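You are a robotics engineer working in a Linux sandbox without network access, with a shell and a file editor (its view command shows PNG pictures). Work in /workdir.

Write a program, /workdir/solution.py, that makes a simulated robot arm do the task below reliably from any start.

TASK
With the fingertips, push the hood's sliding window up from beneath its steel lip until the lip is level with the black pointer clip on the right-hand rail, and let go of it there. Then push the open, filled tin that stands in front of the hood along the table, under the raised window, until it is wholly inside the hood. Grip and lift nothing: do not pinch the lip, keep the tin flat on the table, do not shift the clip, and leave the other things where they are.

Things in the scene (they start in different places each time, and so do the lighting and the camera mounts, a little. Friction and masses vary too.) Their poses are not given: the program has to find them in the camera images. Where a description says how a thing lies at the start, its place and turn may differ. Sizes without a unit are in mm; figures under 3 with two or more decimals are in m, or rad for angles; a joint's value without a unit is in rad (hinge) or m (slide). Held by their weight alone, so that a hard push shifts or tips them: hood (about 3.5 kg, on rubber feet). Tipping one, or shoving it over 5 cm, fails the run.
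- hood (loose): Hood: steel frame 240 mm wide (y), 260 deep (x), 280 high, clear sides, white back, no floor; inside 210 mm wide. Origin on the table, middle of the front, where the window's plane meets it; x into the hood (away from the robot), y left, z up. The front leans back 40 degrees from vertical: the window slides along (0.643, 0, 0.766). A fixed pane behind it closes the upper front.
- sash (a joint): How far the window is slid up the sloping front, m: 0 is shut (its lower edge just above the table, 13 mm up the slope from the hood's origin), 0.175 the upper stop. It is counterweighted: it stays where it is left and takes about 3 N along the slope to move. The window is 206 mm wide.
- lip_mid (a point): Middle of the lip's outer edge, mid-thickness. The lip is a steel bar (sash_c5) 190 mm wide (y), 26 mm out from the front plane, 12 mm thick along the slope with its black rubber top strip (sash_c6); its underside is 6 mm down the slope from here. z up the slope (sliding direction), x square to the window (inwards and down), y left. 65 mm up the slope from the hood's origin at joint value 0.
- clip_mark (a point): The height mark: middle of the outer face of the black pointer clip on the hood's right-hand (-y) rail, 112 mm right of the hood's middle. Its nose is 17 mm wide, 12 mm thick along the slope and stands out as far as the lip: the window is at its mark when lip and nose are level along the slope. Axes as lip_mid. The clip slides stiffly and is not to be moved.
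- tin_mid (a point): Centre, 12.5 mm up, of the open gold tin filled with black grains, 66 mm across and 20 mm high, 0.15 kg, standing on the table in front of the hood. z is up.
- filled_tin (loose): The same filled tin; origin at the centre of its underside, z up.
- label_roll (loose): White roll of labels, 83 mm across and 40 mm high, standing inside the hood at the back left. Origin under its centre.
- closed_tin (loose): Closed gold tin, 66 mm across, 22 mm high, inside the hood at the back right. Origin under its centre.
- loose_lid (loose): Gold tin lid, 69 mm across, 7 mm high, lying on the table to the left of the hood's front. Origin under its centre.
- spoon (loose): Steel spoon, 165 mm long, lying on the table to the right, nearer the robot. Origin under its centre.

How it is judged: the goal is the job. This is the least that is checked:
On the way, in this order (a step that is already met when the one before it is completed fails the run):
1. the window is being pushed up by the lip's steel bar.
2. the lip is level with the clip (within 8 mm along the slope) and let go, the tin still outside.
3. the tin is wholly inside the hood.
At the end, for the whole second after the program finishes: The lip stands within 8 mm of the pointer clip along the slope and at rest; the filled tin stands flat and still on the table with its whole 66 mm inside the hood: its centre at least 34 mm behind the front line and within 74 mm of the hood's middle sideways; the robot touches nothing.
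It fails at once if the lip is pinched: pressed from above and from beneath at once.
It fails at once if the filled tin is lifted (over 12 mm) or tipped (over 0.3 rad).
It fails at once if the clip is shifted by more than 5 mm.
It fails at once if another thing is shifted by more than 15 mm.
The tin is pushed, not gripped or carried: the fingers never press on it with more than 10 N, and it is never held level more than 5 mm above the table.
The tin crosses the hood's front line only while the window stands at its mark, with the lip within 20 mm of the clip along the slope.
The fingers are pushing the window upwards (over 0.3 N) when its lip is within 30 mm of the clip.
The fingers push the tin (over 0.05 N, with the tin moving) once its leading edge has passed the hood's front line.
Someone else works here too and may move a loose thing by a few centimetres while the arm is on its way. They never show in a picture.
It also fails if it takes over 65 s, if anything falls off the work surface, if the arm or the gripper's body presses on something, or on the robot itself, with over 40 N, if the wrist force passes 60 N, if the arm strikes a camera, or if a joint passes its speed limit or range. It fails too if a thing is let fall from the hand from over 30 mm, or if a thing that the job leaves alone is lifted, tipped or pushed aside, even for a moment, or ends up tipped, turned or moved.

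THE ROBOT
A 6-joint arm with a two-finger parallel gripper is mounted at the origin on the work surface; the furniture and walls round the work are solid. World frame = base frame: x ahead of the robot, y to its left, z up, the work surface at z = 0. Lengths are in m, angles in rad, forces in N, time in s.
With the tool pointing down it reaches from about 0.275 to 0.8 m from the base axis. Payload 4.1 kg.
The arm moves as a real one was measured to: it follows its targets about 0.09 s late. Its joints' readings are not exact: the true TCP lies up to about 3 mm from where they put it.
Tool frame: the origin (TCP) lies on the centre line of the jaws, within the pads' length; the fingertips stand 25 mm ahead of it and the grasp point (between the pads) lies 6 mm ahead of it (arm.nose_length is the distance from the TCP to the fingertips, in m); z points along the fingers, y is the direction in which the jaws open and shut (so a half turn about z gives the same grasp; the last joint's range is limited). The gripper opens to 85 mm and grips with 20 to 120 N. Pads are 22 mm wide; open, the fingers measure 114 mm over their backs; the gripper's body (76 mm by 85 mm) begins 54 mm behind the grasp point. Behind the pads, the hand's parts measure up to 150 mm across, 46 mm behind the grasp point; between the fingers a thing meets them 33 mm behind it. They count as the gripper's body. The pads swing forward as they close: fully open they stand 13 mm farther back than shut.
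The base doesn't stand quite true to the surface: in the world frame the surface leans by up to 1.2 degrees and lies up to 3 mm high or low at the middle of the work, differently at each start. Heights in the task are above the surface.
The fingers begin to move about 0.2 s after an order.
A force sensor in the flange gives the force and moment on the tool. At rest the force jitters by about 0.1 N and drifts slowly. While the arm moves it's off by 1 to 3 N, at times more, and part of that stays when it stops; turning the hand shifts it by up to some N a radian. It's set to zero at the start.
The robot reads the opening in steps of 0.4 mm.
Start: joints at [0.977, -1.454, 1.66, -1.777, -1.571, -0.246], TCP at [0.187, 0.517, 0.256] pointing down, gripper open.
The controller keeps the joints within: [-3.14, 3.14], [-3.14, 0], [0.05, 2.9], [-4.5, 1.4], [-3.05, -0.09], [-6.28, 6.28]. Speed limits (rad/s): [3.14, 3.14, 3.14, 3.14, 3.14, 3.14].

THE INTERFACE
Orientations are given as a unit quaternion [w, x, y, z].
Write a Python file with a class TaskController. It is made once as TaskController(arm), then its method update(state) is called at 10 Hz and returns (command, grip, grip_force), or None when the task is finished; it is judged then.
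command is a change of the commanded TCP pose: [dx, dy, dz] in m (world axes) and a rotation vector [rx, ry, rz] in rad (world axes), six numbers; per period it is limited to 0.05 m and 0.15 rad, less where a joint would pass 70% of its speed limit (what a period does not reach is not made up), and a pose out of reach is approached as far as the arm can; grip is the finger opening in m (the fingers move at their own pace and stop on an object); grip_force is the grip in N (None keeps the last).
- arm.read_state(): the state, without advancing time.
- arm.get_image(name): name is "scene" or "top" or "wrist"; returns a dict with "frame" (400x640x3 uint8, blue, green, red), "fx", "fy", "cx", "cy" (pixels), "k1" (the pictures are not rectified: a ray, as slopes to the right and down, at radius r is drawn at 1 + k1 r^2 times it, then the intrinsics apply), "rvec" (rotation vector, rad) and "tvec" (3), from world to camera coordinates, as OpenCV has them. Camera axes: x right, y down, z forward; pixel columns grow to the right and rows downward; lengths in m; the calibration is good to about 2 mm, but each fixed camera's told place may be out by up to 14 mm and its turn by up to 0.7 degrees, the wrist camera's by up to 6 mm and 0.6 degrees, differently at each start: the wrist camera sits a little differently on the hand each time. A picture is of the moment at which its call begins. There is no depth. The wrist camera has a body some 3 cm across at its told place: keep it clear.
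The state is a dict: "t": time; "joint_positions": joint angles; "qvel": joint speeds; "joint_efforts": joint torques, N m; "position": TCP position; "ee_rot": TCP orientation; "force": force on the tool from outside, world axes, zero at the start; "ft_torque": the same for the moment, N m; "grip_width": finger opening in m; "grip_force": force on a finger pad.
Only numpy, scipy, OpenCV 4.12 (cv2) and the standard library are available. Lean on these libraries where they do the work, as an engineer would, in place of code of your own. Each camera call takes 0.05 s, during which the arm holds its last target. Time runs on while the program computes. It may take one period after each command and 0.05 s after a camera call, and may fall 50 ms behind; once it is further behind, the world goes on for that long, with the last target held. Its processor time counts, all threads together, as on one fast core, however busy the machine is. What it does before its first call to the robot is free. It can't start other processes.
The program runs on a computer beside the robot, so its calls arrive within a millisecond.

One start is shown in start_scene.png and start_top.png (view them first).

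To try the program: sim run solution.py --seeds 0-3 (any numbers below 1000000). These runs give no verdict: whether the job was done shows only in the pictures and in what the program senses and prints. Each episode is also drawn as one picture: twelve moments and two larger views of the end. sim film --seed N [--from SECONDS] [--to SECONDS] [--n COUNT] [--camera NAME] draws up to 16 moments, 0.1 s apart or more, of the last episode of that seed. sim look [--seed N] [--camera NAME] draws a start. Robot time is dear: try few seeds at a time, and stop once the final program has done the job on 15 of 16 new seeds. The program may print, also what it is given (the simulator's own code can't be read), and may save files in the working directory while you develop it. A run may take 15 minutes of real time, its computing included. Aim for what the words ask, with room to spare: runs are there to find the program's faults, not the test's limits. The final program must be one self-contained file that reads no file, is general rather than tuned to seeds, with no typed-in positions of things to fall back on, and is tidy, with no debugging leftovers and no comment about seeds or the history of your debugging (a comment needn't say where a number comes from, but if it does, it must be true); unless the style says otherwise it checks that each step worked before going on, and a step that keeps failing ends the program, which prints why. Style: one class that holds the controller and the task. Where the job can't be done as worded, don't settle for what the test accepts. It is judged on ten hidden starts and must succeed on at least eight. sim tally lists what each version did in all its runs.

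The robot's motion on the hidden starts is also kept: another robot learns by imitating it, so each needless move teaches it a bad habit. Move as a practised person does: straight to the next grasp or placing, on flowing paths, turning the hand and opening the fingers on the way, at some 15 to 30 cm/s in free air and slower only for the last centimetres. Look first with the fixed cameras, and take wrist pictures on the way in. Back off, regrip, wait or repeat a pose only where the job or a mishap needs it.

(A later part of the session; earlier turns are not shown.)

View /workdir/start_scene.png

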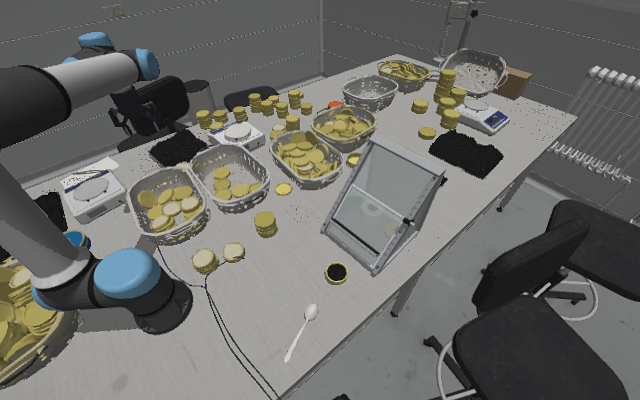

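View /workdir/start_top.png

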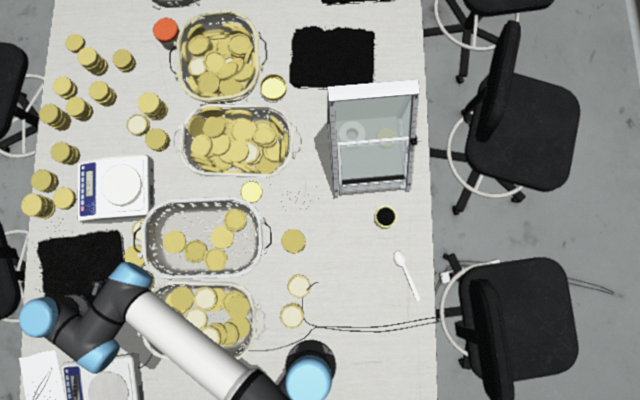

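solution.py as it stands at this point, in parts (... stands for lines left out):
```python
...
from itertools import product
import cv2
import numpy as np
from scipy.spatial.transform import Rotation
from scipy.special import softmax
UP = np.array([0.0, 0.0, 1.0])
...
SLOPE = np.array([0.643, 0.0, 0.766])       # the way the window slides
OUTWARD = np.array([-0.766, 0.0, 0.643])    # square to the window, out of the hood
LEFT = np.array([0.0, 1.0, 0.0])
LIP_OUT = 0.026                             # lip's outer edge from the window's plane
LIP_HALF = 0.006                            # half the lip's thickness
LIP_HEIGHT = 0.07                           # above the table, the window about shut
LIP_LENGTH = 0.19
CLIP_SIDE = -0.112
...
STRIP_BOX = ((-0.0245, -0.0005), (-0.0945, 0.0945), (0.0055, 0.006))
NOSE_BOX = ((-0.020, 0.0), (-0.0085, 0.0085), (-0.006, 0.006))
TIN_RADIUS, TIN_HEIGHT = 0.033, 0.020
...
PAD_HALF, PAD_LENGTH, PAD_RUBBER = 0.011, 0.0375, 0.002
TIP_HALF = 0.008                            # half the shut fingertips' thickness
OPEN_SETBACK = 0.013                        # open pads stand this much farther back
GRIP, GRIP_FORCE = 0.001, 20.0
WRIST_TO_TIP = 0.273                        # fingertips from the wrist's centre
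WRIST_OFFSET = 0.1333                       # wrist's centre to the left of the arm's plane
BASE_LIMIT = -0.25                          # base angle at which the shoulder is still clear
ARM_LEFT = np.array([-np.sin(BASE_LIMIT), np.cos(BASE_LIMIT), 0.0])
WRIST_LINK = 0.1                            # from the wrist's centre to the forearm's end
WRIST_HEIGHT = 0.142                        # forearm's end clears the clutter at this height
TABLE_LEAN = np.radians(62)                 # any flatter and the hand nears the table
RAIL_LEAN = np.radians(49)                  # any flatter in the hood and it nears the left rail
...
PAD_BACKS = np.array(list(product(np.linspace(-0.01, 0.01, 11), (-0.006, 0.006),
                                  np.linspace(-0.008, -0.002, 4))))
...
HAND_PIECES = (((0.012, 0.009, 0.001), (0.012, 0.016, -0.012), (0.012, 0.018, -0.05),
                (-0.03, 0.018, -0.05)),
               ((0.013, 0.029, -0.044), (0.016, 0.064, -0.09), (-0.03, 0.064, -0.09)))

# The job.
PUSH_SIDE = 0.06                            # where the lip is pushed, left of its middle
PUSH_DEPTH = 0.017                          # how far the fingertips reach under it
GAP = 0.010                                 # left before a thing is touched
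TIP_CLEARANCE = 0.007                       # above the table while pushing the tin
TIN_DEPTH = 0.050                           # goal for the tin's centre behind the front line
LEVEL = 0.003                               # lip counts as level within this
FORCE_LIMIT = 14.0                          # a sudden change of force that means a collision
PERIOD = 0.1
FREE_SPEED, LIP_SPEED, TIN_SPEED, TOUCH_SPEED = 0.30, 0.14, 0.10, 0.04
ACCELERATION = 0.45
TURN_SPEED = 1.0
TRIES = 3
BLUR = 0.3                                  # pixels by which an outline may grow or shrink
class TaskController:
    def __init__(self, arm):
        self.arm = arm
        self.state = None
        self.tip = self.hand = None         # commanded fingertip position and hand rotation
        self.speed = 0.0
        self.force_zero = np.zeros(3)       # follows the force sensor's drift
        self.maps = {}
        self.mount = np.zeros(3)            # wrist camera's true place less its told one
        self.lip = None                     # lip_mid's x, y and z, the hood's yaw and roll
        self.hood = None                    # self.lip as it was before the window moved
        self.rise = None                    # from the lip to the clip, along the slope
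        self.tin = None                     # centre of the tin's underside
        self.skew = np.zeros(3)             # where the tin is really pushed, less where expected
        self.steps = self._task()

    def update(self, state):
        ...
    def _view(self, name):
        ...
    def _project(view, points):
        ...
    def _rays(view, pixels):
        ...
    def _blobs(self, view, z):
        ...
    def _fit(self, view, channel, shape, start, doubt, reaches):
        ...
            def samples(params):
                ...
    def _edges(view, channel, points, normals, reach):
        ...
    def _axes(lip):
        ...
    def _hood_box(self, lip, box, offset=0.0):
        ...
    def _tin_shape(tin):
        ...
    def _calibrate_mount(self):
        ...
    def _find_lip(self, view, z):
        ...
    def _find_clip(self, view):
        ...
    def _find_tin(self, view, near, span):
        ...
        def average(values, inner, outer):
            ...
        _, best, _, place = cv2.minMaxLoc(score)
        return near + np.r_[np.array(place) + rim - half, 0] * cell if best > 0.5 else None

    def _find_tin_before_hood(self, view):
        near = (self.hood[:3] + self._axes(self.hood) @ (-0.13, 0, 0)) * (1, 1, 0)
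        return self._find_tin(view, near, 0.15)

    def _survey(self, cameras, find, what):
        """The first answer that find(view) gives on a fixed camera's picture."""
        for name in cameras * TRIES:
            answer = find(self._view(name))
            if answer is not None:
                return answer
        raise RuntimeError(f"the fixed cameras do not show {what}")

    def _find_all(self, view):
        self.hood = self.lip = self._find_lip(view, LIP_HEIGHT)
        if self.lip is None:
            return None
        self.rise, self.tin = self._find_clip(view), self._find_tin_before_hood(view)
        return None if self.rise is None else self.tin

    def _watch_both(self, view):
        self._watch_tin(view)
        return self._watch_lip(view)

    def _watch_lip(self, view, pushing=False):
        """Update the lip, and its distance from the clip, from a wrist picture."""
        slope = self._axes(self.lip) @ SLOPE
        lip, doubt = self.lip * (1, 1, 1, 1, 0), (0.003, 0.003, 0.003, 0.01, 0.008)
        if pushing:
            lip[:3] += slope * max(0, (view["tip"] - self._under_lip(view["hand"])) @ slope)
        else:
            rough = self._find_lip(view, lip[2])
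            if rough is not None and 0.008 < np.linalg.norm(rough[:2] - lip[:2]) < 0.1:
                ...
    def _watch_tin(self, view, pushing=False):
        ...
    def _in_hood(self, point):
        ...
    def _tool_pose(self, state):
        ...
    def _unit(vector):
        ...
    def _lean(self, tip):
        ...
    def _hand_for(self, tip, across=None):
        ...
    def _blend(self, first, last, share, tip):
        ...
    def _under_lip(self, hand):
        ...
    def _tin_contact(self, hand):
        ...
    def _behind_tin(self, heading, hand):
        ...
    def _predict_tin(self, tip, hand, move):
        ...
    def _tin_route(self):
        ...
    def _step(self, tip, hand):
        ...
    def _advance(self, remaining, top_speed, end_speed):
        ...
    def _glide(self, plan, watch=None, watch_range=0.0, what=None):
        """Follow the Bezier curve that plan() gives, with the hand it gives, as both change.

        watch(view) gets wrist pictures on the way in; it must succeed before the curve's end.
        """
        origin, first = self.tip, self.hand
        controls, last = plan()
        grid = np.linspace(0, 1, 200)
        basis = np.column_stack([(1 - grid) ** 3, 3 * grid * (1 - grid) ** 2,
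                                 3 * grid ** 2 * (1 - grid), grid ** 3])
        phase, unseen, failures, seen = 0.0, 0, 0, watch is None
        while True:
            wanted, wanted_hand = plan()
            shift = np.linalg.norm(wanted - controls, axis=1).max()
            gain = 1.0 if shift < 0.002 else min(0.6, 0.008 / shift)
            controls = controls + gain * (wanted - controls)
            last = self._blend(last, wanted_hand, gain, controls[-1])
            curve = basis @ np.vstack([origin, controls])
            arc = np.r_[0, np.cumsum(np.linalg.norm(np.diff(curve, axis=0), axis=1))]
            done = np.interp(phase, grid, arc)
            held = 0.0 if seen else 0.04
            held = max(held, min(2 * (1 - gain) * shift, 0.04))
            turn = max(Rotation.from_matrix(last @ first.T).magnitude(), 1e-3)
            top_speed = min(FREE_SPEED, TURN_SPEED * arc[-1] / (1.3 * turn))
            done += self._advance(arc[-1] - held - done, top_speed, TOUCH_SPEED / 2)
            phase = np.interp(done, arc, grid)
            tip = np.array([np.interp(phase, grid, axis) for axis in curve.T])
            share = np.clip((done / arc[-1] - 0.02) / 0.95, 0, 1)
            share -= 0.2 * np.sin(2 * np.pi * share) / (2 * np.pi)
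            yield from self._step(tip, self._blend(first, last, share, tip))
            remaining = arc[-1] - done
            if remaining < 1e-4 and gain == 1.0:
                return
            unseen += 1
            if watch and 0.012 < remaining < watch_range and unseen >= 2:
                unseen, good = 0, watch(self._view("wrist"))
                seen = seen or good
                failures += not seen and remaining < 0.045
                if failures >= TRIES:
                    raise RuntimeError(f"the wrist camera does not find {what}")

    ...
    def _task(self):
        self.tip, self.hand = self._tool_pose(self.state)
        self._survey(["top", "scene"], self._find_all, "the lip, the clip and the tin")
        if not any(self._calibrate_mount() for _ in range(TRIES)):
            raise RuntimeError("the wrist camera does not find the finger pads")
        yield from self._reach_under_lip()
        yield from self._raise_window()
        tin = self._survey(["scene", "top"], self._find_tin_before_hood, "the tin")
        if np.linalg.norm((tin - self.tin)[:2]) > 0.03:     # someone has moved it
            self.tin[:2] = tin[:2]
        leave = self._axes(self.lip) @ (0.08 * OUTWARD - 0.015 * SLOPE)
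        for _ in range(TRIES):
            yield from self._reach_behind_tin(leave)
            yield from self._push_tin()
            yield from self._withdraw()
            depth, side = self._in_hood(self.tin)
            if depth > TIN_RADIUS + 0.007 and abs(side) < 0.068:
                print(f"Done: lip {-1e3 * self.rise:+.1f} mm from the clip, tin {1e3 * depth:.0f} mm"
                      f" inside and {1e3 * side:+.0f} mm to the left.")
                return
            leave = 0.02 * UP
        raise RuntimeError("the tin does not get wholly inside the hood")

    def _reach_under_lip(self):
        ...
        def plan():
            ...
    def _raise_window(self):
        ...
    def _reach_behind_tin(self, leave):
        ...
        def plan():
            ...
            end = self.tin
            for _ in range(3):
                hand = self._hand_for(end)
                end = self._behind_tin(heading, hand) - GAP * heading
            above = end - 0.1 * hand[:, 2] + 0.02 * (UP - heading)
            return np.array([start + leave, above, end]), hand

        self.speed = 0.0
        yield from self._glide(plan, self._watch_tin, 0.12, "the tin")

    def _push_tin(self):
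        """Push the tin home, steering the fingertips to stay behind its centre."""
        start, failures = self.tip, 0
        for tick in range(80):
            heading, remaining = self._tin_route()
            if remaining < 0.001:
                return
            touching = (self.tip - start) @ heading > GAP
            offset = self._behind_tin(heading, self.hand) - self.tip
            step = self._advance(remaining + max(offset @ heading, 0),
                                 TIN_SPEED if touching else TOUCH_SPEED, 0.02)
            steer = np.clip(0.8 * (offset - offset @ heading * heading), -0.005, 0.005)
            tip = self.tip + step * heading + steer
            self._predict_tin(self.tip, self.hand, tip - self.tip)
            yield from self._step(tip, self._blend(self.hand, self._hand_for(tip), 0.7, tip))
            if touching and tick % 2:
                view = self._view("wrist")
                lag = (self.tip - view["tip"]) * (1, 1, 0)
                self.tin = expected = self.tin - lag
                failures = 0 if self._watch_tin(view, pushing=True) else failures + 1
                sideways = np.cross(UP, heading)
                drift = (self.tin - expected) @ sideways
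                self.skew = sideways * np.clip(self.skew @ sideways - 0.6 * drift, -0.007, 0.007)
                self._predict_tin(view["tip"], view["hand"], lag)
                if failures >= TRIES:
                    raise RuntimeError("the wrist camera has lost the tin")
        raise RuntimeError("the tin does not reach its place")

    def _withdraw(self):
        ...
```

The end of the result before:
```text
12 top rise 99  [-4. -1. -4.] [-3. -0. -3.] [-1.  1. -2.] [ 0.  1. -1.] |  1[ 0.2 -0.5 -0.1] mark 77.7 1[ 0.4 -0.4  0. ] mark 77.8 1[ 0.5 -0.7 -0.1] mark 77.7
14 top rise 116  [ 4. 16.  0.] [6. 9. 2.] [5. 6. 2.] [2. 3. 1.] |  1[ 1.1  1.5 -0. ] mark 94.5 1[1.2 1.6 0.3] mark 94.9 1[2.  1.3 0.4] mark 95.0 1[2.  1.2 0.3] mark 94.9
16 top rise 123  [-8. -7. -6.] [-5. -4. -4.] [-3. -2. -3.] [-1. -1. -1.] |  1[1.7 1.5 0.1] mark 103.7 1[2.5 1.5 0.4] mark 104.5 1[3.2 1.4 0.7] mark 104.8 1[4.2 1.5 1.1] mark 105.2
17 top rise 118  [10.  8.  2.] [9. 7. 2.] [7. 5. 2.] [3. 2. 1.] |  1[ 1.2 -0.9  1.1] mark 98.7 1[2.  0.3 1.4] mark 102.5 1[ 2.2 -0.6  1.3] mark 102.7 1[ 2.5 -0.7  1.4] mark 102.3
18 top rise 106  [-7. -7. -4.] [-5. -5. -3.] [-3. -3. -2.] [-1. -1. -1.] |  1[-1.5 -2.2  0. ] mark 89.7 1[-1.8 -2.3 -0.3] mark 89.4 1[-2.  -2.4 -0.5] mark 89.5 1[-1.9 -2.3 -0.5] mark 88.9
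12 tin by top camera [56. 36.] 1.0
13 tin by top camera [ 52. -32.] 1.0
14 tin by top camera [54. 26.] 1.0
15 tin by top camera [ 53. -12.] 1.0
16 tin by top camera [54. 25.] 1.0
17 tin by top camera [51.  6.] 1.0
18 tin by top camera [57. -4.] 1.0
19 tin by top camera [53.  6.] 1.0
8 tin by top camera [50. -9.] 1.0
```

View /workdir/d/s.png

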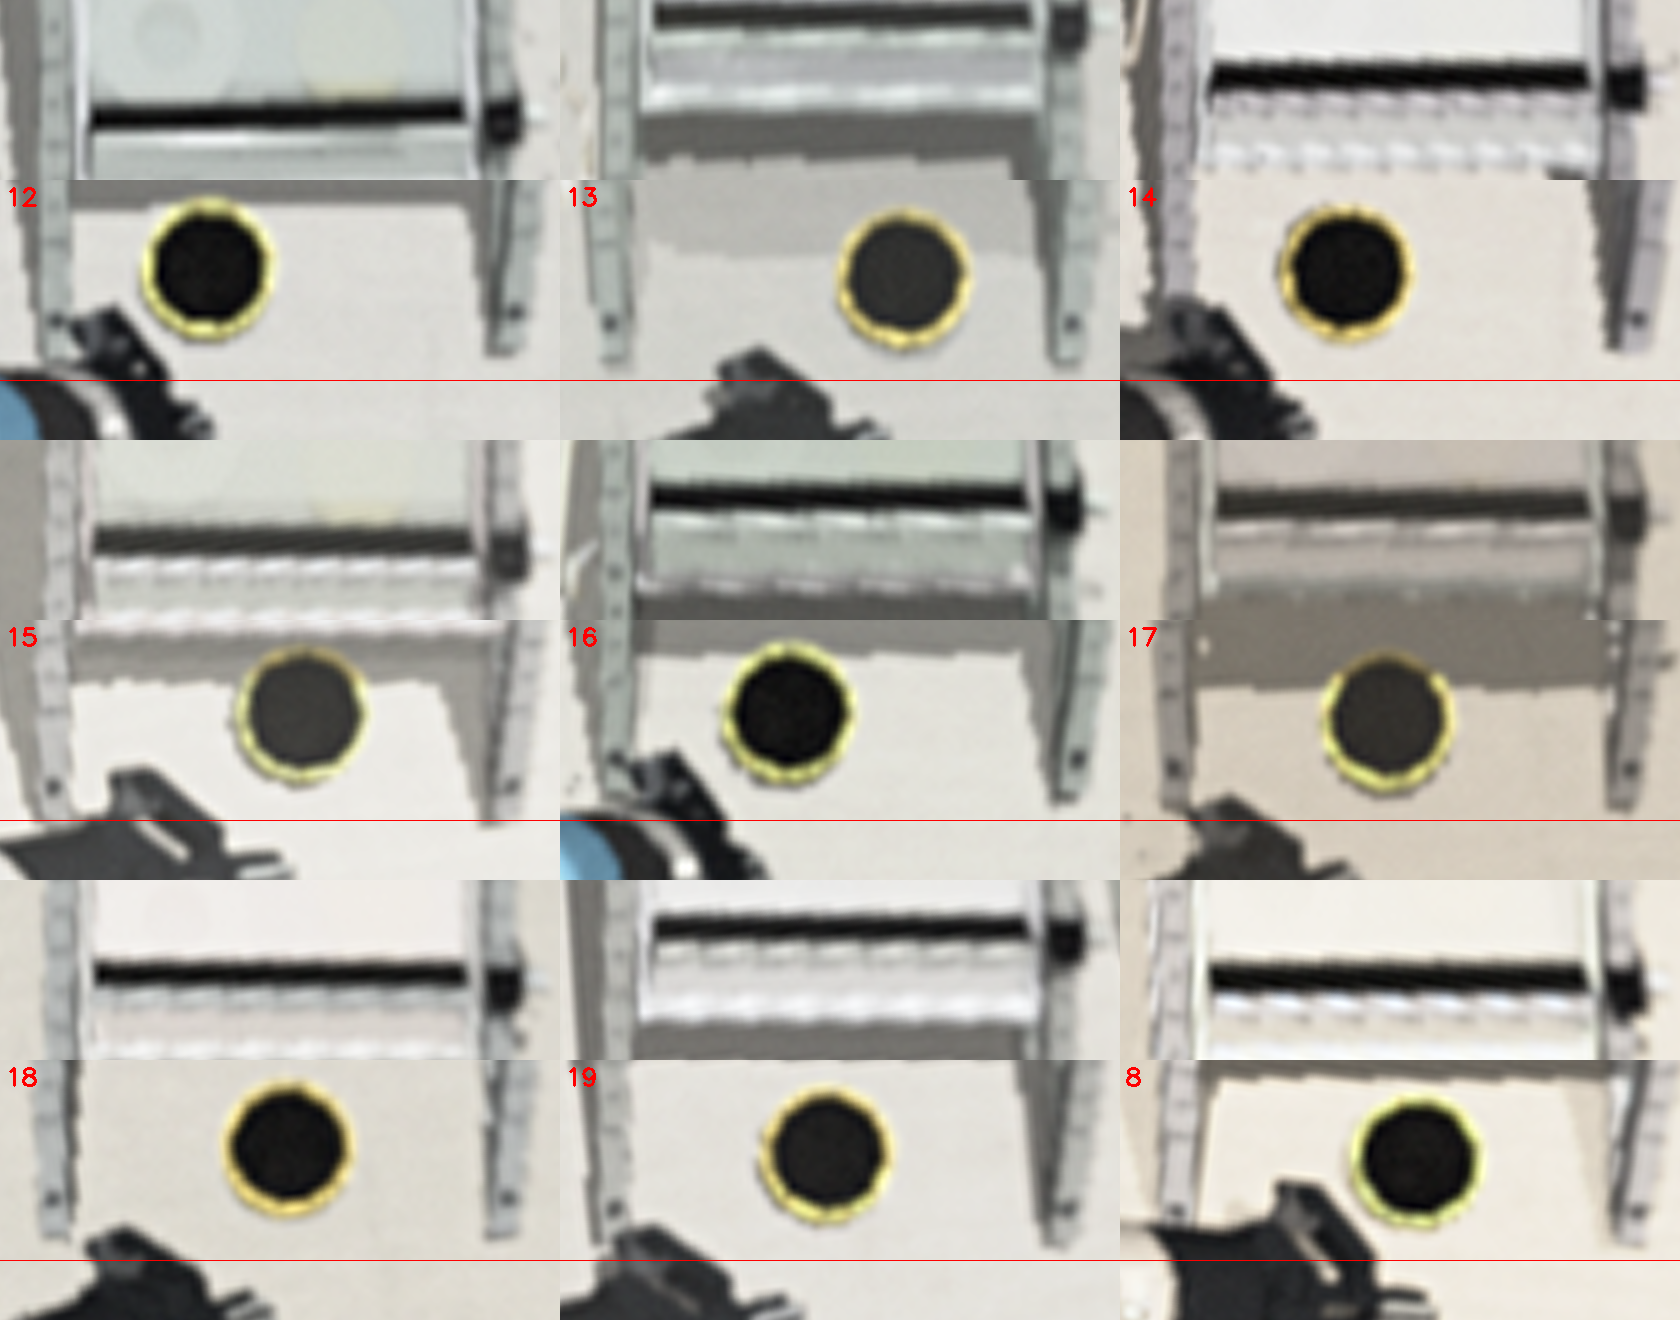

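```bash
cd /workdir; python3 - <<'E'
s=open('solution.py').read()
def rep(a,b):
    global s
    assert s.count(a)==1,(s.count(a),a); s=s.replace(a,b)
def between(a,b,new):
    global s
    i=s.index(a);j=s.index(b,i);s=s[:i]+new+s[j:]
rep("TIN_DEPTH = 0.050","TIN_DEPTH = 0.053")
between("    def _survey","    def _watch_both",'''    def _find_all(self, view):
        """First fix of the lip, the clip and the tin from a fixed camera."""
        self.hood = self.lip = self._find_lip(view, LIP_HEIGHT)
        if self.lip is None:
            return False
        self.rise, self.tin = self._find_clip(view), self._find_tin_before_hood(view)
        return self.rise is not None and self.tin is not None

    def _recheck_tin(self):
        """Take the scene camera's word for the tin if someone has clearly moved it."""
        tin = self._find_tin_before_hood(self._view("scene"))
        if tin is not None and np.linalg.norm((tin - self.tin)[:2]) > 0.025:
            self.tin[:2] = tin[:2]

''')
rep('''        self._survey(["top", "scene"], self._find_all, "the lip, the clip and the tin")
''','''        if not any(self._find_all(self._view(name)) for name in ("top", "scene") * TRIES):
            raise RuntimeError("the fixed cameras do not show the lip, the clip and the tin")
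''')
between('        tin = self._survey(["scene"','        leave = self._axes','        self._recheck_tin()\n')
rep("phase, unseen, failures, seen = 0.0, 0, 0, watch is None","phase, ticks, failures = 0.0, 0, 0\n        misses = 2 if watch else 0          # two in a row mean that the goal is not in sight")
rep("""            held = 0.0 if seen else 0.04
            held = max(held, min(2 * (1 - gain) * shift, 0.04))
""","""            # Stay short of a goal that is out of sight, or that the curve has yet to catch up with.
            held = STAND_OFF if misses >= 2 else min(2 * (1 - gain) * shift, STAND_OFF)
""")
between("            unseen += 1","                if failures >= TRIES:\n                    raise RuntimeError(f",'''            ticks += 1
            if 0.012 < remaining < watch_range and ticks >= 2:
                ticks, misses = 0, 0 if watch(self._view("wrist")) else misses + 1
                failures += misses >= 2 and remaining < STAND_OFF + 0.005
''')
rep("TIP_CLEARANCE =","STAND_OFF = 0.04                            # the hand waits here for a thing it has not seen\nTIP_CLEARANCE =")
rep("""        self.speed = 0.0
        yield from self._glide(plan, self._watch_tin,""","""        def watch(view):
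            seen = self._watch_tin(view)
            if not seen and view["tip"][2] < 0.08:
                self._recheck_tin()
            return seen

        self.speed = 0.0
        yield from self._glide(plan, watch,""")
open('solution.py','w').write(s)
E
cat solution.py; awk 'length>100{print FILENAME": "FNR" "length}' solution.py
```

```text
"""Slide the hood's window up to its clip, then push the filled tin in under it.

The fixed cameras give a first fix.  The wrist camera, whose mount is calibrated on the
finger pads, refines it on the way in and guides both pushes, made with shut fingertips.

The arm's shoulder can strike the basket beside the base when the base joint turns far to
the right.  So the wrist is kept to the left of the work and the hand leans in from there.
"""
from itertools import product

import cv2
import numpy as np
from scipy.spatial.transform import Rotation
from scipy.special import softmax

UP = np.array([0.0, 0.0, 1.0])

# Hood frame: x into the hood, y left, z up.
SLOPE = np.array([0.643, 0.0, 0.766])       # the way the window slides
OUTWARD = np.array([-0.766, 0.0, 0.643])    # square to the window, out of the hood
LEFT = np.array([0.0, 1.0, 0.0])
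LIP_OUT = 0.026                             # lip's outer edge from the window's plane
LIP_HALF = 0.006                            # half the lip's thickness
LIP_HEIGHT = 0.07                           # above the table, the window about shut
LIP_LENGTH = 0.19
CLIP_SIDE = -0.112
# Boxes about lip_mid or clip_mark, as ranges (outward, left, up the slope).
STRIP_BOX = ((-0.0245, -0.0005), (-0.0945, 0.0945), (0.0055, 0.006))
NOSE_BOX = ((-0.020, 0.0), (-0.0085, 0.0085), (-0.006, 0.006))
TIN_RADIUS, TIN_HEIGHT = 0.033, 0.020

# Hand and arm.
PAD_HALF, PAD_LENGTH, PAD_RUBBER = 0.011, 0.0375, 0.002
TIP_HALF = 0.008                            # half the shut fingertips' thickness
OPEN_SETBACK = 0.013                        # open pads stand this much farther back
GRIP, GRIP_FORCE = 0.001, 20.0
WRIST_TO_TIP = 0.273                        # fingertips from the wrist's centre
WRIST_OFFSET = 0.1333                       # wrist's centre to the left of the arm's plane
BASE_LIMIT = -0.25                          # base angle at which the shoulder is still clear
ARM_LEFT = np.array([-np.sin(BASE_LIMIT), np.cos(BASE_LIMIT), 0.0])
WRIST_LINK = 0.1                            # from the wrist's centre to the forearm's end
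WRIST_HEIGHT = 0.142                        # forearm's end clears the clutter at this height
TABLE_LEAN = np.radians(62)                 # any flatter and the hand nears the table
RAIL_LEAN = np.radians(49)                  # any flatter in the hood and it nears the left rail
# Points on the backs of the shut pads, from the tip in tool axes.
PAD_BACKS = np.array(list(product(np.linspace(-0.01, 0.01, 11), (-0.006, 0.006),
                                  np.linspace(-0.008, -0.002, 4))))
# Convex pieces that cover the shut hand in the wrist picture: (x, half width, z) from the tip.
HAND_PIECES = (((0.012, 0.009, 0.001), (0.012, 0.016, -0.012), (0.012, 0.018, -0.05),
                (-0.03, 0.018, -0.05)),
               ((0.013, 0.029, -0.044), (0.016, 0.064, -0.09), (-0.03, 0.064, -0.09)))

# The job.
PUSH_SIDE = 0.06                            # where the lip is pushed, left of its middle
PUSH_DEPTH = 0.017                          # how far the fingertips reach under it
GAP = 0.010                                 # left before a thing is touched
STAND_OFF = 0.04                            # the hand waits here for a thing it has not seen
TIP_CLEARANCE = 0.007                       # above the table while pushing the tin
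TIN_DEPTH = 0.053                           # goal for the tin's centre behind the front line
LEVEL = 0.003                               # lip counts as level within this
FORCE_LIMIT = 14.0                          # a sudden change of force that means a collision
PERIOD = 0.1
FREE_SPEED, LIP_SPEED, TIN_SPEED, TOUCH_SPEED = 0.30, 0.14, 0.10, 0.04
ACCELERATION = 0.45
TURN_SPEED = 1.0
TRIES = 3
BLUR = 0.3                                  # pixels by which an outline may grow or shrink


class TaskController:
    def __init__(self, arm):
        self.arm = arm
        self.state = None
        self.tip = self.hand = None         # commanded fingertip position and hand rotation
        self.speed = 0.0
        self.force_zero = np.zeros(3)       # follows the force sensor's drift
        self.maps = {}
        self.mount = np.zeros(3)            # wrist camera's true place less its told one
        self.lip = None                     # lip_mid's x, y and z, the hood's yaw and roll
        self.hood = None                    # self.lip as it was before the window moved
        self.rise = None                    # from the lip to the clip, along the slope
        self.tin = None                     # centre of the tin's underside
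        self.skew = np.zeros(3)             # where the tin is really pushed, less where expected
        self.steps = self._task()

    def update(self, state):
        self.state = state
        try:
            return next(self.steps, None)
        except RuntimeError as why:
            print(f"Stopped at {state['t']:.1f} s: {why}")
            return None

    # ------------------------------------------------------------------ pictures

    def _view(self, name):
        """Take a picture; return it rectified, with its camera and where the fingertips were."""
        tip, hand = self._tool_pose(self.arm.read_state())
        image = self.arm.get_image(name)
        K = np.array([[image["fx"], 0, image["cx"]], [0, image["fy"], image["cy"]], [0, 0, 1]])
        if name not in self.maps:
            self.maps[name] = cv2.initUndistortRectifyMap(
                K, np.array([image["k1"], 0, 0, 0]), None, K, image["frame"].shape[1::-1],
                cv2.CV_32FC1)
        frame = cv2.remap(image["frame"], *self.maps[name], cv2.INTER_LINEAR)
        black, light = np.percentile(frame[::4, ::4].mean(2), [2, 80])
        R = cv2.Rodrigues(np.asarray(image["rvec"], float))[0]
        view = {"K": K, "R": R, "at": -R.T @ np.ravel(image["tvec"]), "tip": tip, "hand": hand,
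                "free": np.ones(frame.shape[:2], np.uint8)}
        # Things are told apart in the picture's own tones, edges are placed in linear light.
        for prefix, gamma in (("", 1.0), ("linear ", 2.2)):
            tones = ((np.arange(256) / light) ** gamma).astype(np.float32)
            blue, green, red = cv2.split(cv2.LUT(frame, tones))
            span = float(1 - (black / light) ** gamma)
            view[prefix + "dark"] = (1 - (blue + green + red) / 3) / span
            view[prefix + "gold"] = 2 * (np.minimum(red, green) - blue)
        if name == "wrist":
            view["at"] += hand @ self.mount
            for piece in HAND_PIECES:
                corners = np.vstack([piece, np.multiply(piece, [1, -1, 1])]) @ hand.T + tip
                outline = cv2.convexHull(self._project(view, corners).astype(np.int32))
                cv2.fillConvexPoly(view["free"], outline, 0)
        return view

    @staticmethod
    def _project(view, points):
        pixels = (points - view["at"]) @ (view["K"] @ view["R"]).T
        return pixels[:, :2] / np.maximum(pixels[:, 2:], 1e-3)

    @staticmethod
    def _rays(view, pixels):
        return np.c_[pixels, np.ones(len(pixels))] @ np.linalg.inv(view["K"]).T @ view["R"]

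    def _blobs(self, view, z):
        """Black patches, as if lying at height z: (pixels, centre, width, length, yaw)."""
        for level in (0.67, 0.8, 0.52):
            mask = (view["dark"] > level).astype(np.uint8) & view["free"]
            count, labels, stats, _ = cv2.connectedComponentsWithStats(mask)
            for i in range(1, count):
                left, top, width, height, area = stats[i]
                if not 15 < area < 20000:
                    continue
                box = labels[top:top + height, left:left + width]
                pixels = np.argwhere(box == i)[:, ::-1] + (left, top)
                rays = self._rays(view, pixels)
                if rays[:, 2].max() > -0.1:
                    continue
                points = view["at"] + rays * ((z - view["at"][2]) / rays[:, 2:])
                centre, size, angle = cv2.minAreaRect(points[:, :2].astype(np.float32))
                across = np.radians(angle + 90 * (size[0] > size[1]))
                yaw = (across + np.pi / 2) % np.pi - np.pi / 2
                yield pixels, np.r_[centre, z], min(size), max(size), yaw

    def _fit(self, view, channel, shape, start, doubt, reaches):
        """Fit the outlines of the convex bodies shape(x) to where a channel falls off.

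        start and doubt are the prior's mean and spread; reaches are the search ranges in
        pixels, one for each round.  Returns x and the share of the outline that matched.
        """
        x = start.copy()
        for reach in reaches:
            bodies = shape(x)
            corners = self._project(view, np.vstack(bodies))
            if np.abs(corners).max() > 2000:
                return start, 0.0
            first, last, base = [], [], 0
            for body in bodies:
                hull = cv2.convexHull(corners[base:base + len(body)].astype(np.float32),
                                      returnPoints=False).ravel() + base
                first += list(hull)
                last += list(np.roll(hull, -1))
                base += len(body)
            sides = corners[last] - corners[first]
            lengths = np.linalg.norm(sides, axis=1)
            counts = np.clip(np.round(lengths / 2), 1, 12).astype(int)
            side = np.repeat(np.arange(len(counts)), counts)
            share = np.concatenate([np.linspace(0, 1, n + 4)[2:-2] for n in counts])[:, None]
            first, last = np.take(first, side), np.take(last, side)
            normals = sides[side, ::-1] * (1, -1) / lengths[side, None]

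            def samples(params):
                pixels = self._project(view, np.vstack(shape(params)))
                return (1 - share) * pixels[first] + share * pixels[last]

            points = samples(x)
            offsets, found, visible = self._edges(view, channel, points, normals, reach)
            # The last unknown is how far blur has grown or shrunk the whole outline.
            jacobian = np.stack([((samples(x + 1e-4 * e) - points) * normals).sum(1) / 1e-4
                                 for e in np.eye(len(x))] + [np.ones(len(points))], axis=1)
            prior = np.diag(np.r_[doubt, BLUR] ** -2)
            miss = offsets
            for scale in np.geomspace(2 * reach, max(reach / 3, 1.0), 4):
                weighted = jacobian.T * (found / (1 + (miss / scale) ** 2) ** 2)
                change = np.linalg.solve(prior + weighted @ jacobian,
                                         weighted @ offsets + prior @ np.r_[start - x, 0])
                miss = offsets - jacobian @ change
            x = x + change[:-1]
        return x, (found & (np.abs(miss) < 1.5)).sum() / max(visible.sum(), 0.6 * len(points))

    @staticmethod
    def _edges(view, channel, points, normals, reach):
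        """Along each normal, the offset of the steepest fall from a high value."""
        steps = np.arange(-reach - 3, reach + 4)
        grid = (points[:, None] + steps[:, None] * normals[:, None]).astype(np.float32)
        profile = cv2.remap(view[channel], grid, None, cv2.INTER_LINEAR)
        linear = cv2.remap(view["linear " + channel], grid, None, cv2.INTER_LINEAR)
        free = cv2.remap(view["free"], grid, None, cv2.INTER_NEAREST)[:, 3:-3] > 0
        fall = linear[:, 1:-3] - linear[:, 3:-1]
        before, here, after = fall[:, :-2], fall[:, 1:-1], fall[:, 2:]
        peaks = free & (here > before) & (here >= after) & (here > 0.03)
        rank = peaks * np.sqrt(np.abs(here)) * np.clip(profile[:, 1:-5], 0, 1) ** 3
        best = np.arange(len(points)), rank.argmax(1)
        bend = np.maximum(2 * here[best] - before[best] - after[best], 1e-6)
        found = rank[best] > 0
        offsets = best[1] - reach + found * 0.5 * (after[best] - before[best]) / bend
        return offsets, found, free[:, reach]

    # ------------------------------------------------------------------ things

    @staticmethod
    def _axes(lip):
        return Rotation.from_euler("ZX", lip[3:]).as_matrix()

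    def _hood_box(self, lip, box, offset=0.0):
        corners = np.array(list(product(*box))) @ np.array([OUTWARD, LEFT, SLOPE]) + offset
        return corners @ self._axes(lip).T + lip[:3]

    @staticmethod
    def _tin_shape(tin):
        angles = np.linspace(0, 2 * np.pi, 24, endpoint=False)
        ring = tin + (TIN_RADIUS - 0.0005) * np.c_[np.cos(angles), np.sin(angles), 0 * angles]
        return [np.vstack([ring, ring + TIN_HEIGHT * UP])]

    def _calibrate_mount(self):
        """Find the wrist camera's place on the hand from the open pads in its picture."""
        view = self._view("wrist")
        view["free"][:] = 1
        half = self.state["grip_width"] / 2
        pads = [np.array(list(product((-PAD_HALF, PAD_HALF),
                                      (sign * half, sign * (half + PAD_RUBBER)),
                                      (-OPEN_SETBACK, -OPEN_SETBACK - PAD_LENGTH))))
                for sign in (-1, 1)]
        mount, match = self._fit(
            view, "dark", lambda x: [(pad - x) @ view["hand"].T + view["tip"] for pad in pads],
            np.zeros(3), (0.004, 0.004, 0.004), (14, 8, 4, 2))
        if match > 0.45:
            self.mount = mount
        return match > 0.45

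    def _find_lip(self, view, z):
        """Rough pose of the lip: a black bar of its length that lies across the table."""
        for _, centre, width, length, yaw in self._blobs(view, z - 0.003):
            if (abs(length - LIP_LENGTH) < 0.025 and 0.006 < width < 0.04 and abs(yaw) < 0.6
                    and centre[0] > 0 and 0.275 < np.hypot(*centre[:2]) < 0.8):
                lip = np.r_[centre, yaw, 0.0]
                lip[:3] += centre - self._hood_box(lip, STRIP_BOX).mean(0)
                return lip
        return None

    def _find_clip(self, view):
        """Rough distance up the slope from the lip to the black patch on the right rail."""
        axes = self._axes(self.lip)
        rail = self.lip[:3] + axes @ (CLIP_SIDE * LEFT - 0.011 * OUTWARD)
        for pixels, _, width, length, _ in self._blobs(view, self.lip[2] + 0.1):
            if width > 0.01 and length < 0.045:
                ray = self._rays(view, pixels).mean(0)
                (rise, _), miss = np.linalg.lstsq(
                    np.c_[axes @ SLOPE, -ray], view["at"] - rail, rcond=None)[:2]
                if miss[0] < 0.012 ** 2 and 0.04 < rise < 0.2:
                    return rise
        return None

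    def _find_tin(self, view, near, span):
        """Rough place of the tin within span of `near`: black grains inside a gold rim."""
        cell = 0.002
        rim = int(TIN_RADIUS / cell)
        half = int(span / cell) + rim
        corner = near + (-half * cell, -half * cell, TIN_HEIGHT)
        warp = view["K"] @ view["R"] @ np.c_[(cell, 0, 0), (0, cell, 0), corner - view["at"]]
        gold, dark, free = (
            cv2.warpPerspective(view[name], warp, (2 * half + 1,) * 2,
                                flags=cv2.INTER_LINEAR | cv2.WARP_INVERSE_MAP).astype(np.float32)
< truncated lines 283-361 >
... self.tin = tin
        return True

    def _in_hood(self, point):
        """A point on the table: its depth behind the hood's front line, and to the left."""
        x, y, z = (point - self.hood[:3]) @ self._axes(self.hood) + LIP_OUT * OUTWARD
        return x - z * SLOPE[0] / SLOPE[2], y

    # ------------------------------------------------------------------ hand poses

    def _tool_pose(self, state):
        hand = Rotation.from_quat(state["ee_rot"], scalar_first=True).as_matrix()
        return state["position"] + self.arm.nose_length * hand[:, 2], hand

    @staticmethod
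    def _unit(vector):
        return vector / np.linalg.norm(vector)

    def _lean(self, tip):
        """The sideways lean that keeps the base joint within BASE_LIMIT, as far as it fits."""
        needed = np.arcsin(np.clip((WRIST_OFFSET - tip @ ARM_LEFT) / WRIST_TO_TIP, -1, 1))
        depth, _ = self._in_hood(tip * (1, 1, 0))
        return min(needed, np.interp(depth, (-0.045, 0.01), (TABLE_LEAN, RAIL_LEAN)))

    def _hand_for(self, tip, across=None):
        """Hand that leans sideways as it must and points as far forward as the arm allows.

        The fingers' side that faces the camera is parallel to `across`, if that is given.
        """
        lean = max(self._lean(tip), 0.0)
        length = WRIST_TO_TIP * np.cos(lean)
        above_clutter = (np.arccos(min((WRIST_HEIGHT - tip[2]) / np.hypot(length, WRIST_LINK), 1))
                         - np.arctan2(WRIST_LINK, length))
        clear_of_base = np.interp(tip[0], (0.33, 0.45), (0.15, 0.63))
        pitch = min(above_clutter, clear_of_base)
        if across is None:
            pitch = min(pitch, 0.1 + 0.8 * lean)
        z = (np.cos(lean) * (np.sin(pitch) * np.cross(ARM_LEFT, UP) - np.cos(pitch) * UP)
             - np.sin(lean) * ARM_LEFT)
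        if across is None:
            # Rolling lifts the leading knuckle from the rail, but hides the tin on a flat hand.
            roll = np.interp(lean, (0.8, TABLE_LEAN), (0.26, 0.03))
            across = Rotation.from_rotvec(roll * z).apply(np.cross(UP, z))
        x = self._unit(np.cross(z, across))
        return np.column_stack([x, np.cross(z, x), z])

    def _blend(self, first, last, share, tip):
        """The hand part of the way between two rotations, leaning enough for this place."""
        turn = Rotation.from_matrix(last @ first.T).as_rotvec()
        hand = Rotation.from_rotvec(turn * share).as_matrix() @ first
        lacking = self._lean(tip) + np.arcsin(hand[:, 2] @ ARM_LEFT)
        axis = self._unit(np.cross(ARM_LEFT, hand[:, 2]))
        return Rotation.from_rotvec(axis * max(lacking, 0)).as_matrix() @ hand

    def _under_lip(self, hand):
        """Fingertip position at which the fingers' side just meets the lip's lower edge."""
        axes = self._axes(self.lip)
        slope, outward = axes @ SLOPE, axes @ OUTWARD
        edge = self.lip[:3] + axes @ (PUSH_SIDE * LEFT - LIP_HALF * SLOPE)
        inward = PUSH_DEPTH - np.abs(outward @ hand[:, :2]) @ (PAD_HALF, TIP_HALF)
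        down = (PAD_HALF - inward * outward @ hand[:, 0]) / (slope @ hand[:, 0])
        return edge - inward * outward - down * slope

    def _tin_contact(self, hand):
        """The fingertips' height for pushing the tin, and their points that lie below its rim."""
        height = TIP_CLEARANCE + np.abs(hand[2, :2]) @ (PAD_HALF, TIP_HALF)
        points = PAD_BACKS @ hand.T
        return height, points[points[:, 2] + height < TIN_HEIGHT - 0.001] * (1, 1, 0) + self.skew

    def _behind_tin(self, heading, hand):
        """Fingertip position at which the fingers just meet the tin, to push it this way."""
        height, points = self._tin_contact(hand)
        foremost = softmax(points @ heading / 0.0007) @ points
        return self.tin - TIN_RADIUS * heading - foremost + height * UP

    def _predict_tin(self, tip, hand, move):
        """Let the tin give way to the fingertips as they move on from `tip`."""
        spokes = (self.tin - tip - self._tin_contact(hand)[1]) * (1, 1, 0)
        lengths = np.linalg.norm(spokes, axis=1)
        normal = spokes[lengths.argmin()] / lengths.min()
        self.tin = self.tin + normal * max(move @ normal - max(lengths.min() - TIN_RADIUS, 0), 0)

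    def _tin_route(self):
        """Heading and distance from the tin to its place in the hood.

        Right of the middle the hand has more room, so far as it need not lean more for it.
        """
        axes = self._axes(self.hood)
        depth, side = self._in_hood(self.tin)
        middle = self.hood[:3] + axes @ (-0.02, 0, 0)
        spare = middle @ ARM_LEFT + WRIST_TO_TIP * np.sin(RAIL_LEAN - 0.14) - WRIST_OFFSET
        lane = np.clip(-spare, -0.035, 0.012)
        lane = np.clip(side, lane, max(lane, np.interp(spare, (0.03, 0.07), (-0.015, 0.02))))
        remaining = TIN_DEPTH - depth
        way = axes @ (max(remaining, 0.07), lane - side, 0)
        return self._unit(way * (1, 1, 0)), remaining

    # ------------------------------------------------------------------ motion

    def _step(self, tip, hand):
        """Command one period's move; give up if the hand meets something."""
        move = tip - self.tip - self.arm.nose_length * (hand - self.hand)[:, 2]
        turn = Rotation.from_matrix(hand @ self.hand.T).as_rotvec()
        self.tip, self.hand = tip, hand
        yield np.r_[move, turn], GRIP, GRIP_FORCE
        force = self.state["force"] - self.force_zero
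        self.force_zero += 0.1 * force
        if np.linalg.norm(force) > FORCE_LIMIT:
            yield np.r_[0.01 * self._unit(force) - move, np.zeros(3)], GRIP, GRIP_FORCE
            raise RuntimeError(f"the hand met something with {np.linalg.norm(force):.0f} N")

    def _advance(self, remaining, top_speed, end_speed):
        """Distance to cover this period, speeding up and slowing down evenly."""
        gain = ACCELERATION * PERIOD
        braking = np.sqrt(end_speed ** 2 + 2 * ACCELERATION * max(remaining, 0) + gain ** 2 / 4)
        self.speed = min(self.speed + gain, top_speed, max(braking - gain / 2, end_speed))
        return min(self.speed * PERIOD, max(remaining, 0))

    def _glide(self, plan, watch=None, watch_range=0.0, what=None):
        """Follow the Bezier curve that plan() gives, with the hand it gives, as both change.

        watch(view) gets wrist pictures on the way in; it must succeed before the curve's end.
        """
        origin, first = self.tip, self.hand
        controls, last = plan()
        grid = np.linspace(0, 1, 200)
        basis = np.column_stack([(1 - grid) ** 3, 3 * grid * (1 - grid) ** 2,
                                 3 * grid ** 2 * (1 - grid), grid ** 3])
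        phase, ticks, failures = 0.0, 0, 0
        misses = 2 if watch else 0          # two in a row mean that the goal is not in sight
        while True:
            wanted, wanted_hand = plan()
            shift = np.linalg.norm(wanted - controls, axis=1).max()
            gain = 1.0 if shift < 0.002 else min(0.6, 0.008 / shift)
            controls = controls + gain * (wanted - controls)
            last = self._blend(last, wanted_hand, gain, controls[-1])
            curve = basis @ np.vstack([origin, controls])
            arc = np.r_[0, np.cumsum(np.linalg.norm(np.diff(curve, axis=0), axis=1))]
            done = np.interp(phase, grid, arc)
            # Stay short of a goal that is out of sight, or that the curve has yet to catch up with.
            held = STAND_OFF if misses >= 2 else min(2 * (1 - gain) * shift, STAND_OFF)
            turn = max(Rotation.from_matrix(last @ first.T).magnitude(), 1e-3)
            top_speed = min(FREE_SPEED, TURN_SPEED * arc[-1] / (1.3 * turn))
            done += self._advance(arc[-1] - held - done, top_speed, TOUCH_SPEED / 2)
            phase = np.interp(done, arc, grid)
            tip = np.array([np.interp(phase, grid, axis) for axis in curve.T])
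            share = np.clip((done / arc[-1] - 0.02) / 0.95, 0, 1)
            share -= 0.2 * np.sin(2 * np.pi * share) / (2 * np.pi)
            yield from self._step(tip, self._blend(first, last, share, tip))
            remaining = arc[-1] - done
            if remaining < 1e-4 and gain == 1.0:
                return
            ticks += 1
            if 0.012 < remaining < watch_range and ticks >= 2:
                ticks, misses = 0, 0 if watch(self._view("wrist")) else misses + 1
                failures += misses >= 2 and remaining < STAND_OFF + 0.005
                if failures >= TRIES:
                    raise RuntimeError(f"the wrist camera does not find {what}")

    # ------------------------------------------------------------------ the task

    def _task(self):
        self.tip, self.hand = self._tool_pose(self.state)
        if not any(self._find_all(self._view(name)) for name in ("top", "scene") * TRIES):
            raise RuntimeError("the fixed cameras do not show the lip, the clip and the tin")
        if not any(self._calibrate_mount() for _ in range(TRIES)):
            raise RuntimeError("the wrist camera does not find the finger pads")
        yield from self._reach_under_lip()
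        yield from self._raise_window()
        self._recheck_tin()
        leave = self._axes(self.lip) @ (0.08 * OUTWARD - 0.015 * SLOPE)
        for _ in range(TRIES):
            yield from self._reach_behind_tin(leave)
            yield from self._push_tin()
            yield from self._withdraw()
            depth, side = self._in_hood(self.tin)
            if depth > TIN_RADIUS + 0.007 and abs(side) < 0.068:
                print(f"Done: lip {-1e3 * self.rise:+.1f} mm from the clip, tin {1e3 * depth:.0f} mm"
                      f" inside and {1e3 * side:+.0f} mm to the left.")
                return
            leave = 0.02 * UP
        raise RuntimeError("the tin does not get wholly inside the hood")

    def _reach_under_lip(self):
        start = self.tip

        def plan():
            axes = self._axes(self.lip)
            hand = self._hand_for(self.lip[:3] + axes @ (PUSH_SIDE * LEFT - 0.03 * SLOPE
                                                         - PUSH_DEPTH * OUTWARD), axes @ LEFT)
            end = self._under_lip(hand) - GAP * axes @ SLOPE
            above = end - 0.2 * hand[:, 2]
            over = (start + above) / 2 + (0.06, 0, 0)
            over[2] = start[2] + 0.04
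            return np.array([over, above, end]), hand

        yield from self._glide(plan, self._watch_both, 0.27, "the lip")

    def _raise_window(self):
        """Push the lip up the slope until the pictures show it level with the clip."""
        slope = self._axes(self.lip) @ SLOPE
        ease = 0.015 * self._axes(self.lip) @ OUTWARD   # so that friction does not press the hood
        start, self.speed = self.tip, 0.0
        mark = self._under_lip(self.hand) @ slope + self.rise
        tick = 0
        for _ in range(TRIES):
            while mark - self.tip @ slope > 0.0005:
                touching = (self.tip - start) @ slope > GAP
                step = self._advance(mark - self.tip @ slope,
                                     LIP_SPEED if touching else TOUCH_SPEED, 0.015)
                yield from self._step(self.tip + step * (slope + ease), self.hand)
                tick += touching
                if tick % 3 == 2 and mark - self.tip @ slope > 0.005:
                    view = self._view("wrist")
                    if self._watch_lip(view, pushing=True):
                        mark = view["tip"] @ slope + self.rise
                if (self.tip - start) @ slope > 0.19:
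                    raise RuntimeError("the lip does not follow the fingers")
            view = self._view("wrist")
            if self._watch_lip(view, pushing=True):
                mark = view["tip"] @ slope + self.rise
                excess = self.tip @ slope - mark
                if excess > 2 * LEVEL:
                    raise RuntimeError("the lip has passed the clip")
                if excess > -LEVEL:
                    self.rise = -excess
                    return
        raise RuntimeError("the lip is not seen to come level with the clip")

    def _reach_behind_tin(self, leave):
        start = self.tip

        def plan():
            heading, _ = self._tin_route()
            end = self.tin
            for _ in range(3):
                hand = self._hand_for(end)
                end = self._behind_tin(heading, hand) - GAP * heading
            above = end - 0.1 * hand[:, 2] + 0.02 * (UP - heading)
            return np.array([start + leave, above, end]), hand

        def watch(view):
            seen = self._watch_tin(view)
            if not seen and view["tip"][2] < 0.08:
                self._recheck_tin()
            return seen

        self.speed = 0.0
        yield from self._glide(plan, watch, 0.12, "the tin")

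    def _push_tin(self):
        """Push the tin home, steering the fingertips to stay behind its centre."""
        start, failures = self.tip, 0
        for tick in range(80):
            heading, remaining = self._tin_route()
            if remaining < 0.001:
                return
            touching = (self.tip - start) @ heading > GAP
            offset = self._behind_tin(heading, self.hand) - self.tip
            step = self._advance(remaining + max(offset @ heading, 0),
                                 TIN_SPEED if touching else TOUCH_SPEED, 0.02)
            steer = np.clip(0.8 * (offset - offset @ heading * heading), -0.005, 0.005)
            tip = self.tip + step * heading + steer
            self._predict_tin(self.tip, self.hand, tip - self.tip)
            yield from self._step(tip, self._blend(self.hand, self._hand_for(tip), 0.7, tip))
            if touching and tick % 2:
                view = self._view("wrist")
                lag = (self.tip - view["tip"]) * (1, 1, 0)
                self.tin = expected = self.tin - lag
                failures = 0 if self._watch_tin(view, pushing=True) else failures + 1
                sideways = np.cross(UP, heading)
                drift = (self.tin - expected) @ sideways
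                self.skew = sideways * np.clip(self.skew @ sideways - 0.6 * drift, -0.007, 0.007)
                self._predict_tin(view["tip"], view["hand"], lag)
                if failures >= TRIES:
                    raise RuntimeError("the wrist camera has lost the tin")
        raise RuntimeError("the tin does not reach its place")

    def _withdraw(self):
        """Take the fingers clear of the tin and the hood, and see where the tin stands."""
        hand = self.hand
        away = (self.tip - np.outer((0.015, 0.03, 0.04), self._axes(self.hood)[:, 0])
                - np.outer((0.0, 0.01, 0.03), hand[:, 2]))
        self.speed = 0.0
        yield from self._glide(lambda: (away, hand))
        if not any(self._watch_tin(self._view("wrist")) for _ in range(TRIES)):
            raise RuntimeError("the wrist camera has lost the tin")
solution.py: 538 101
```

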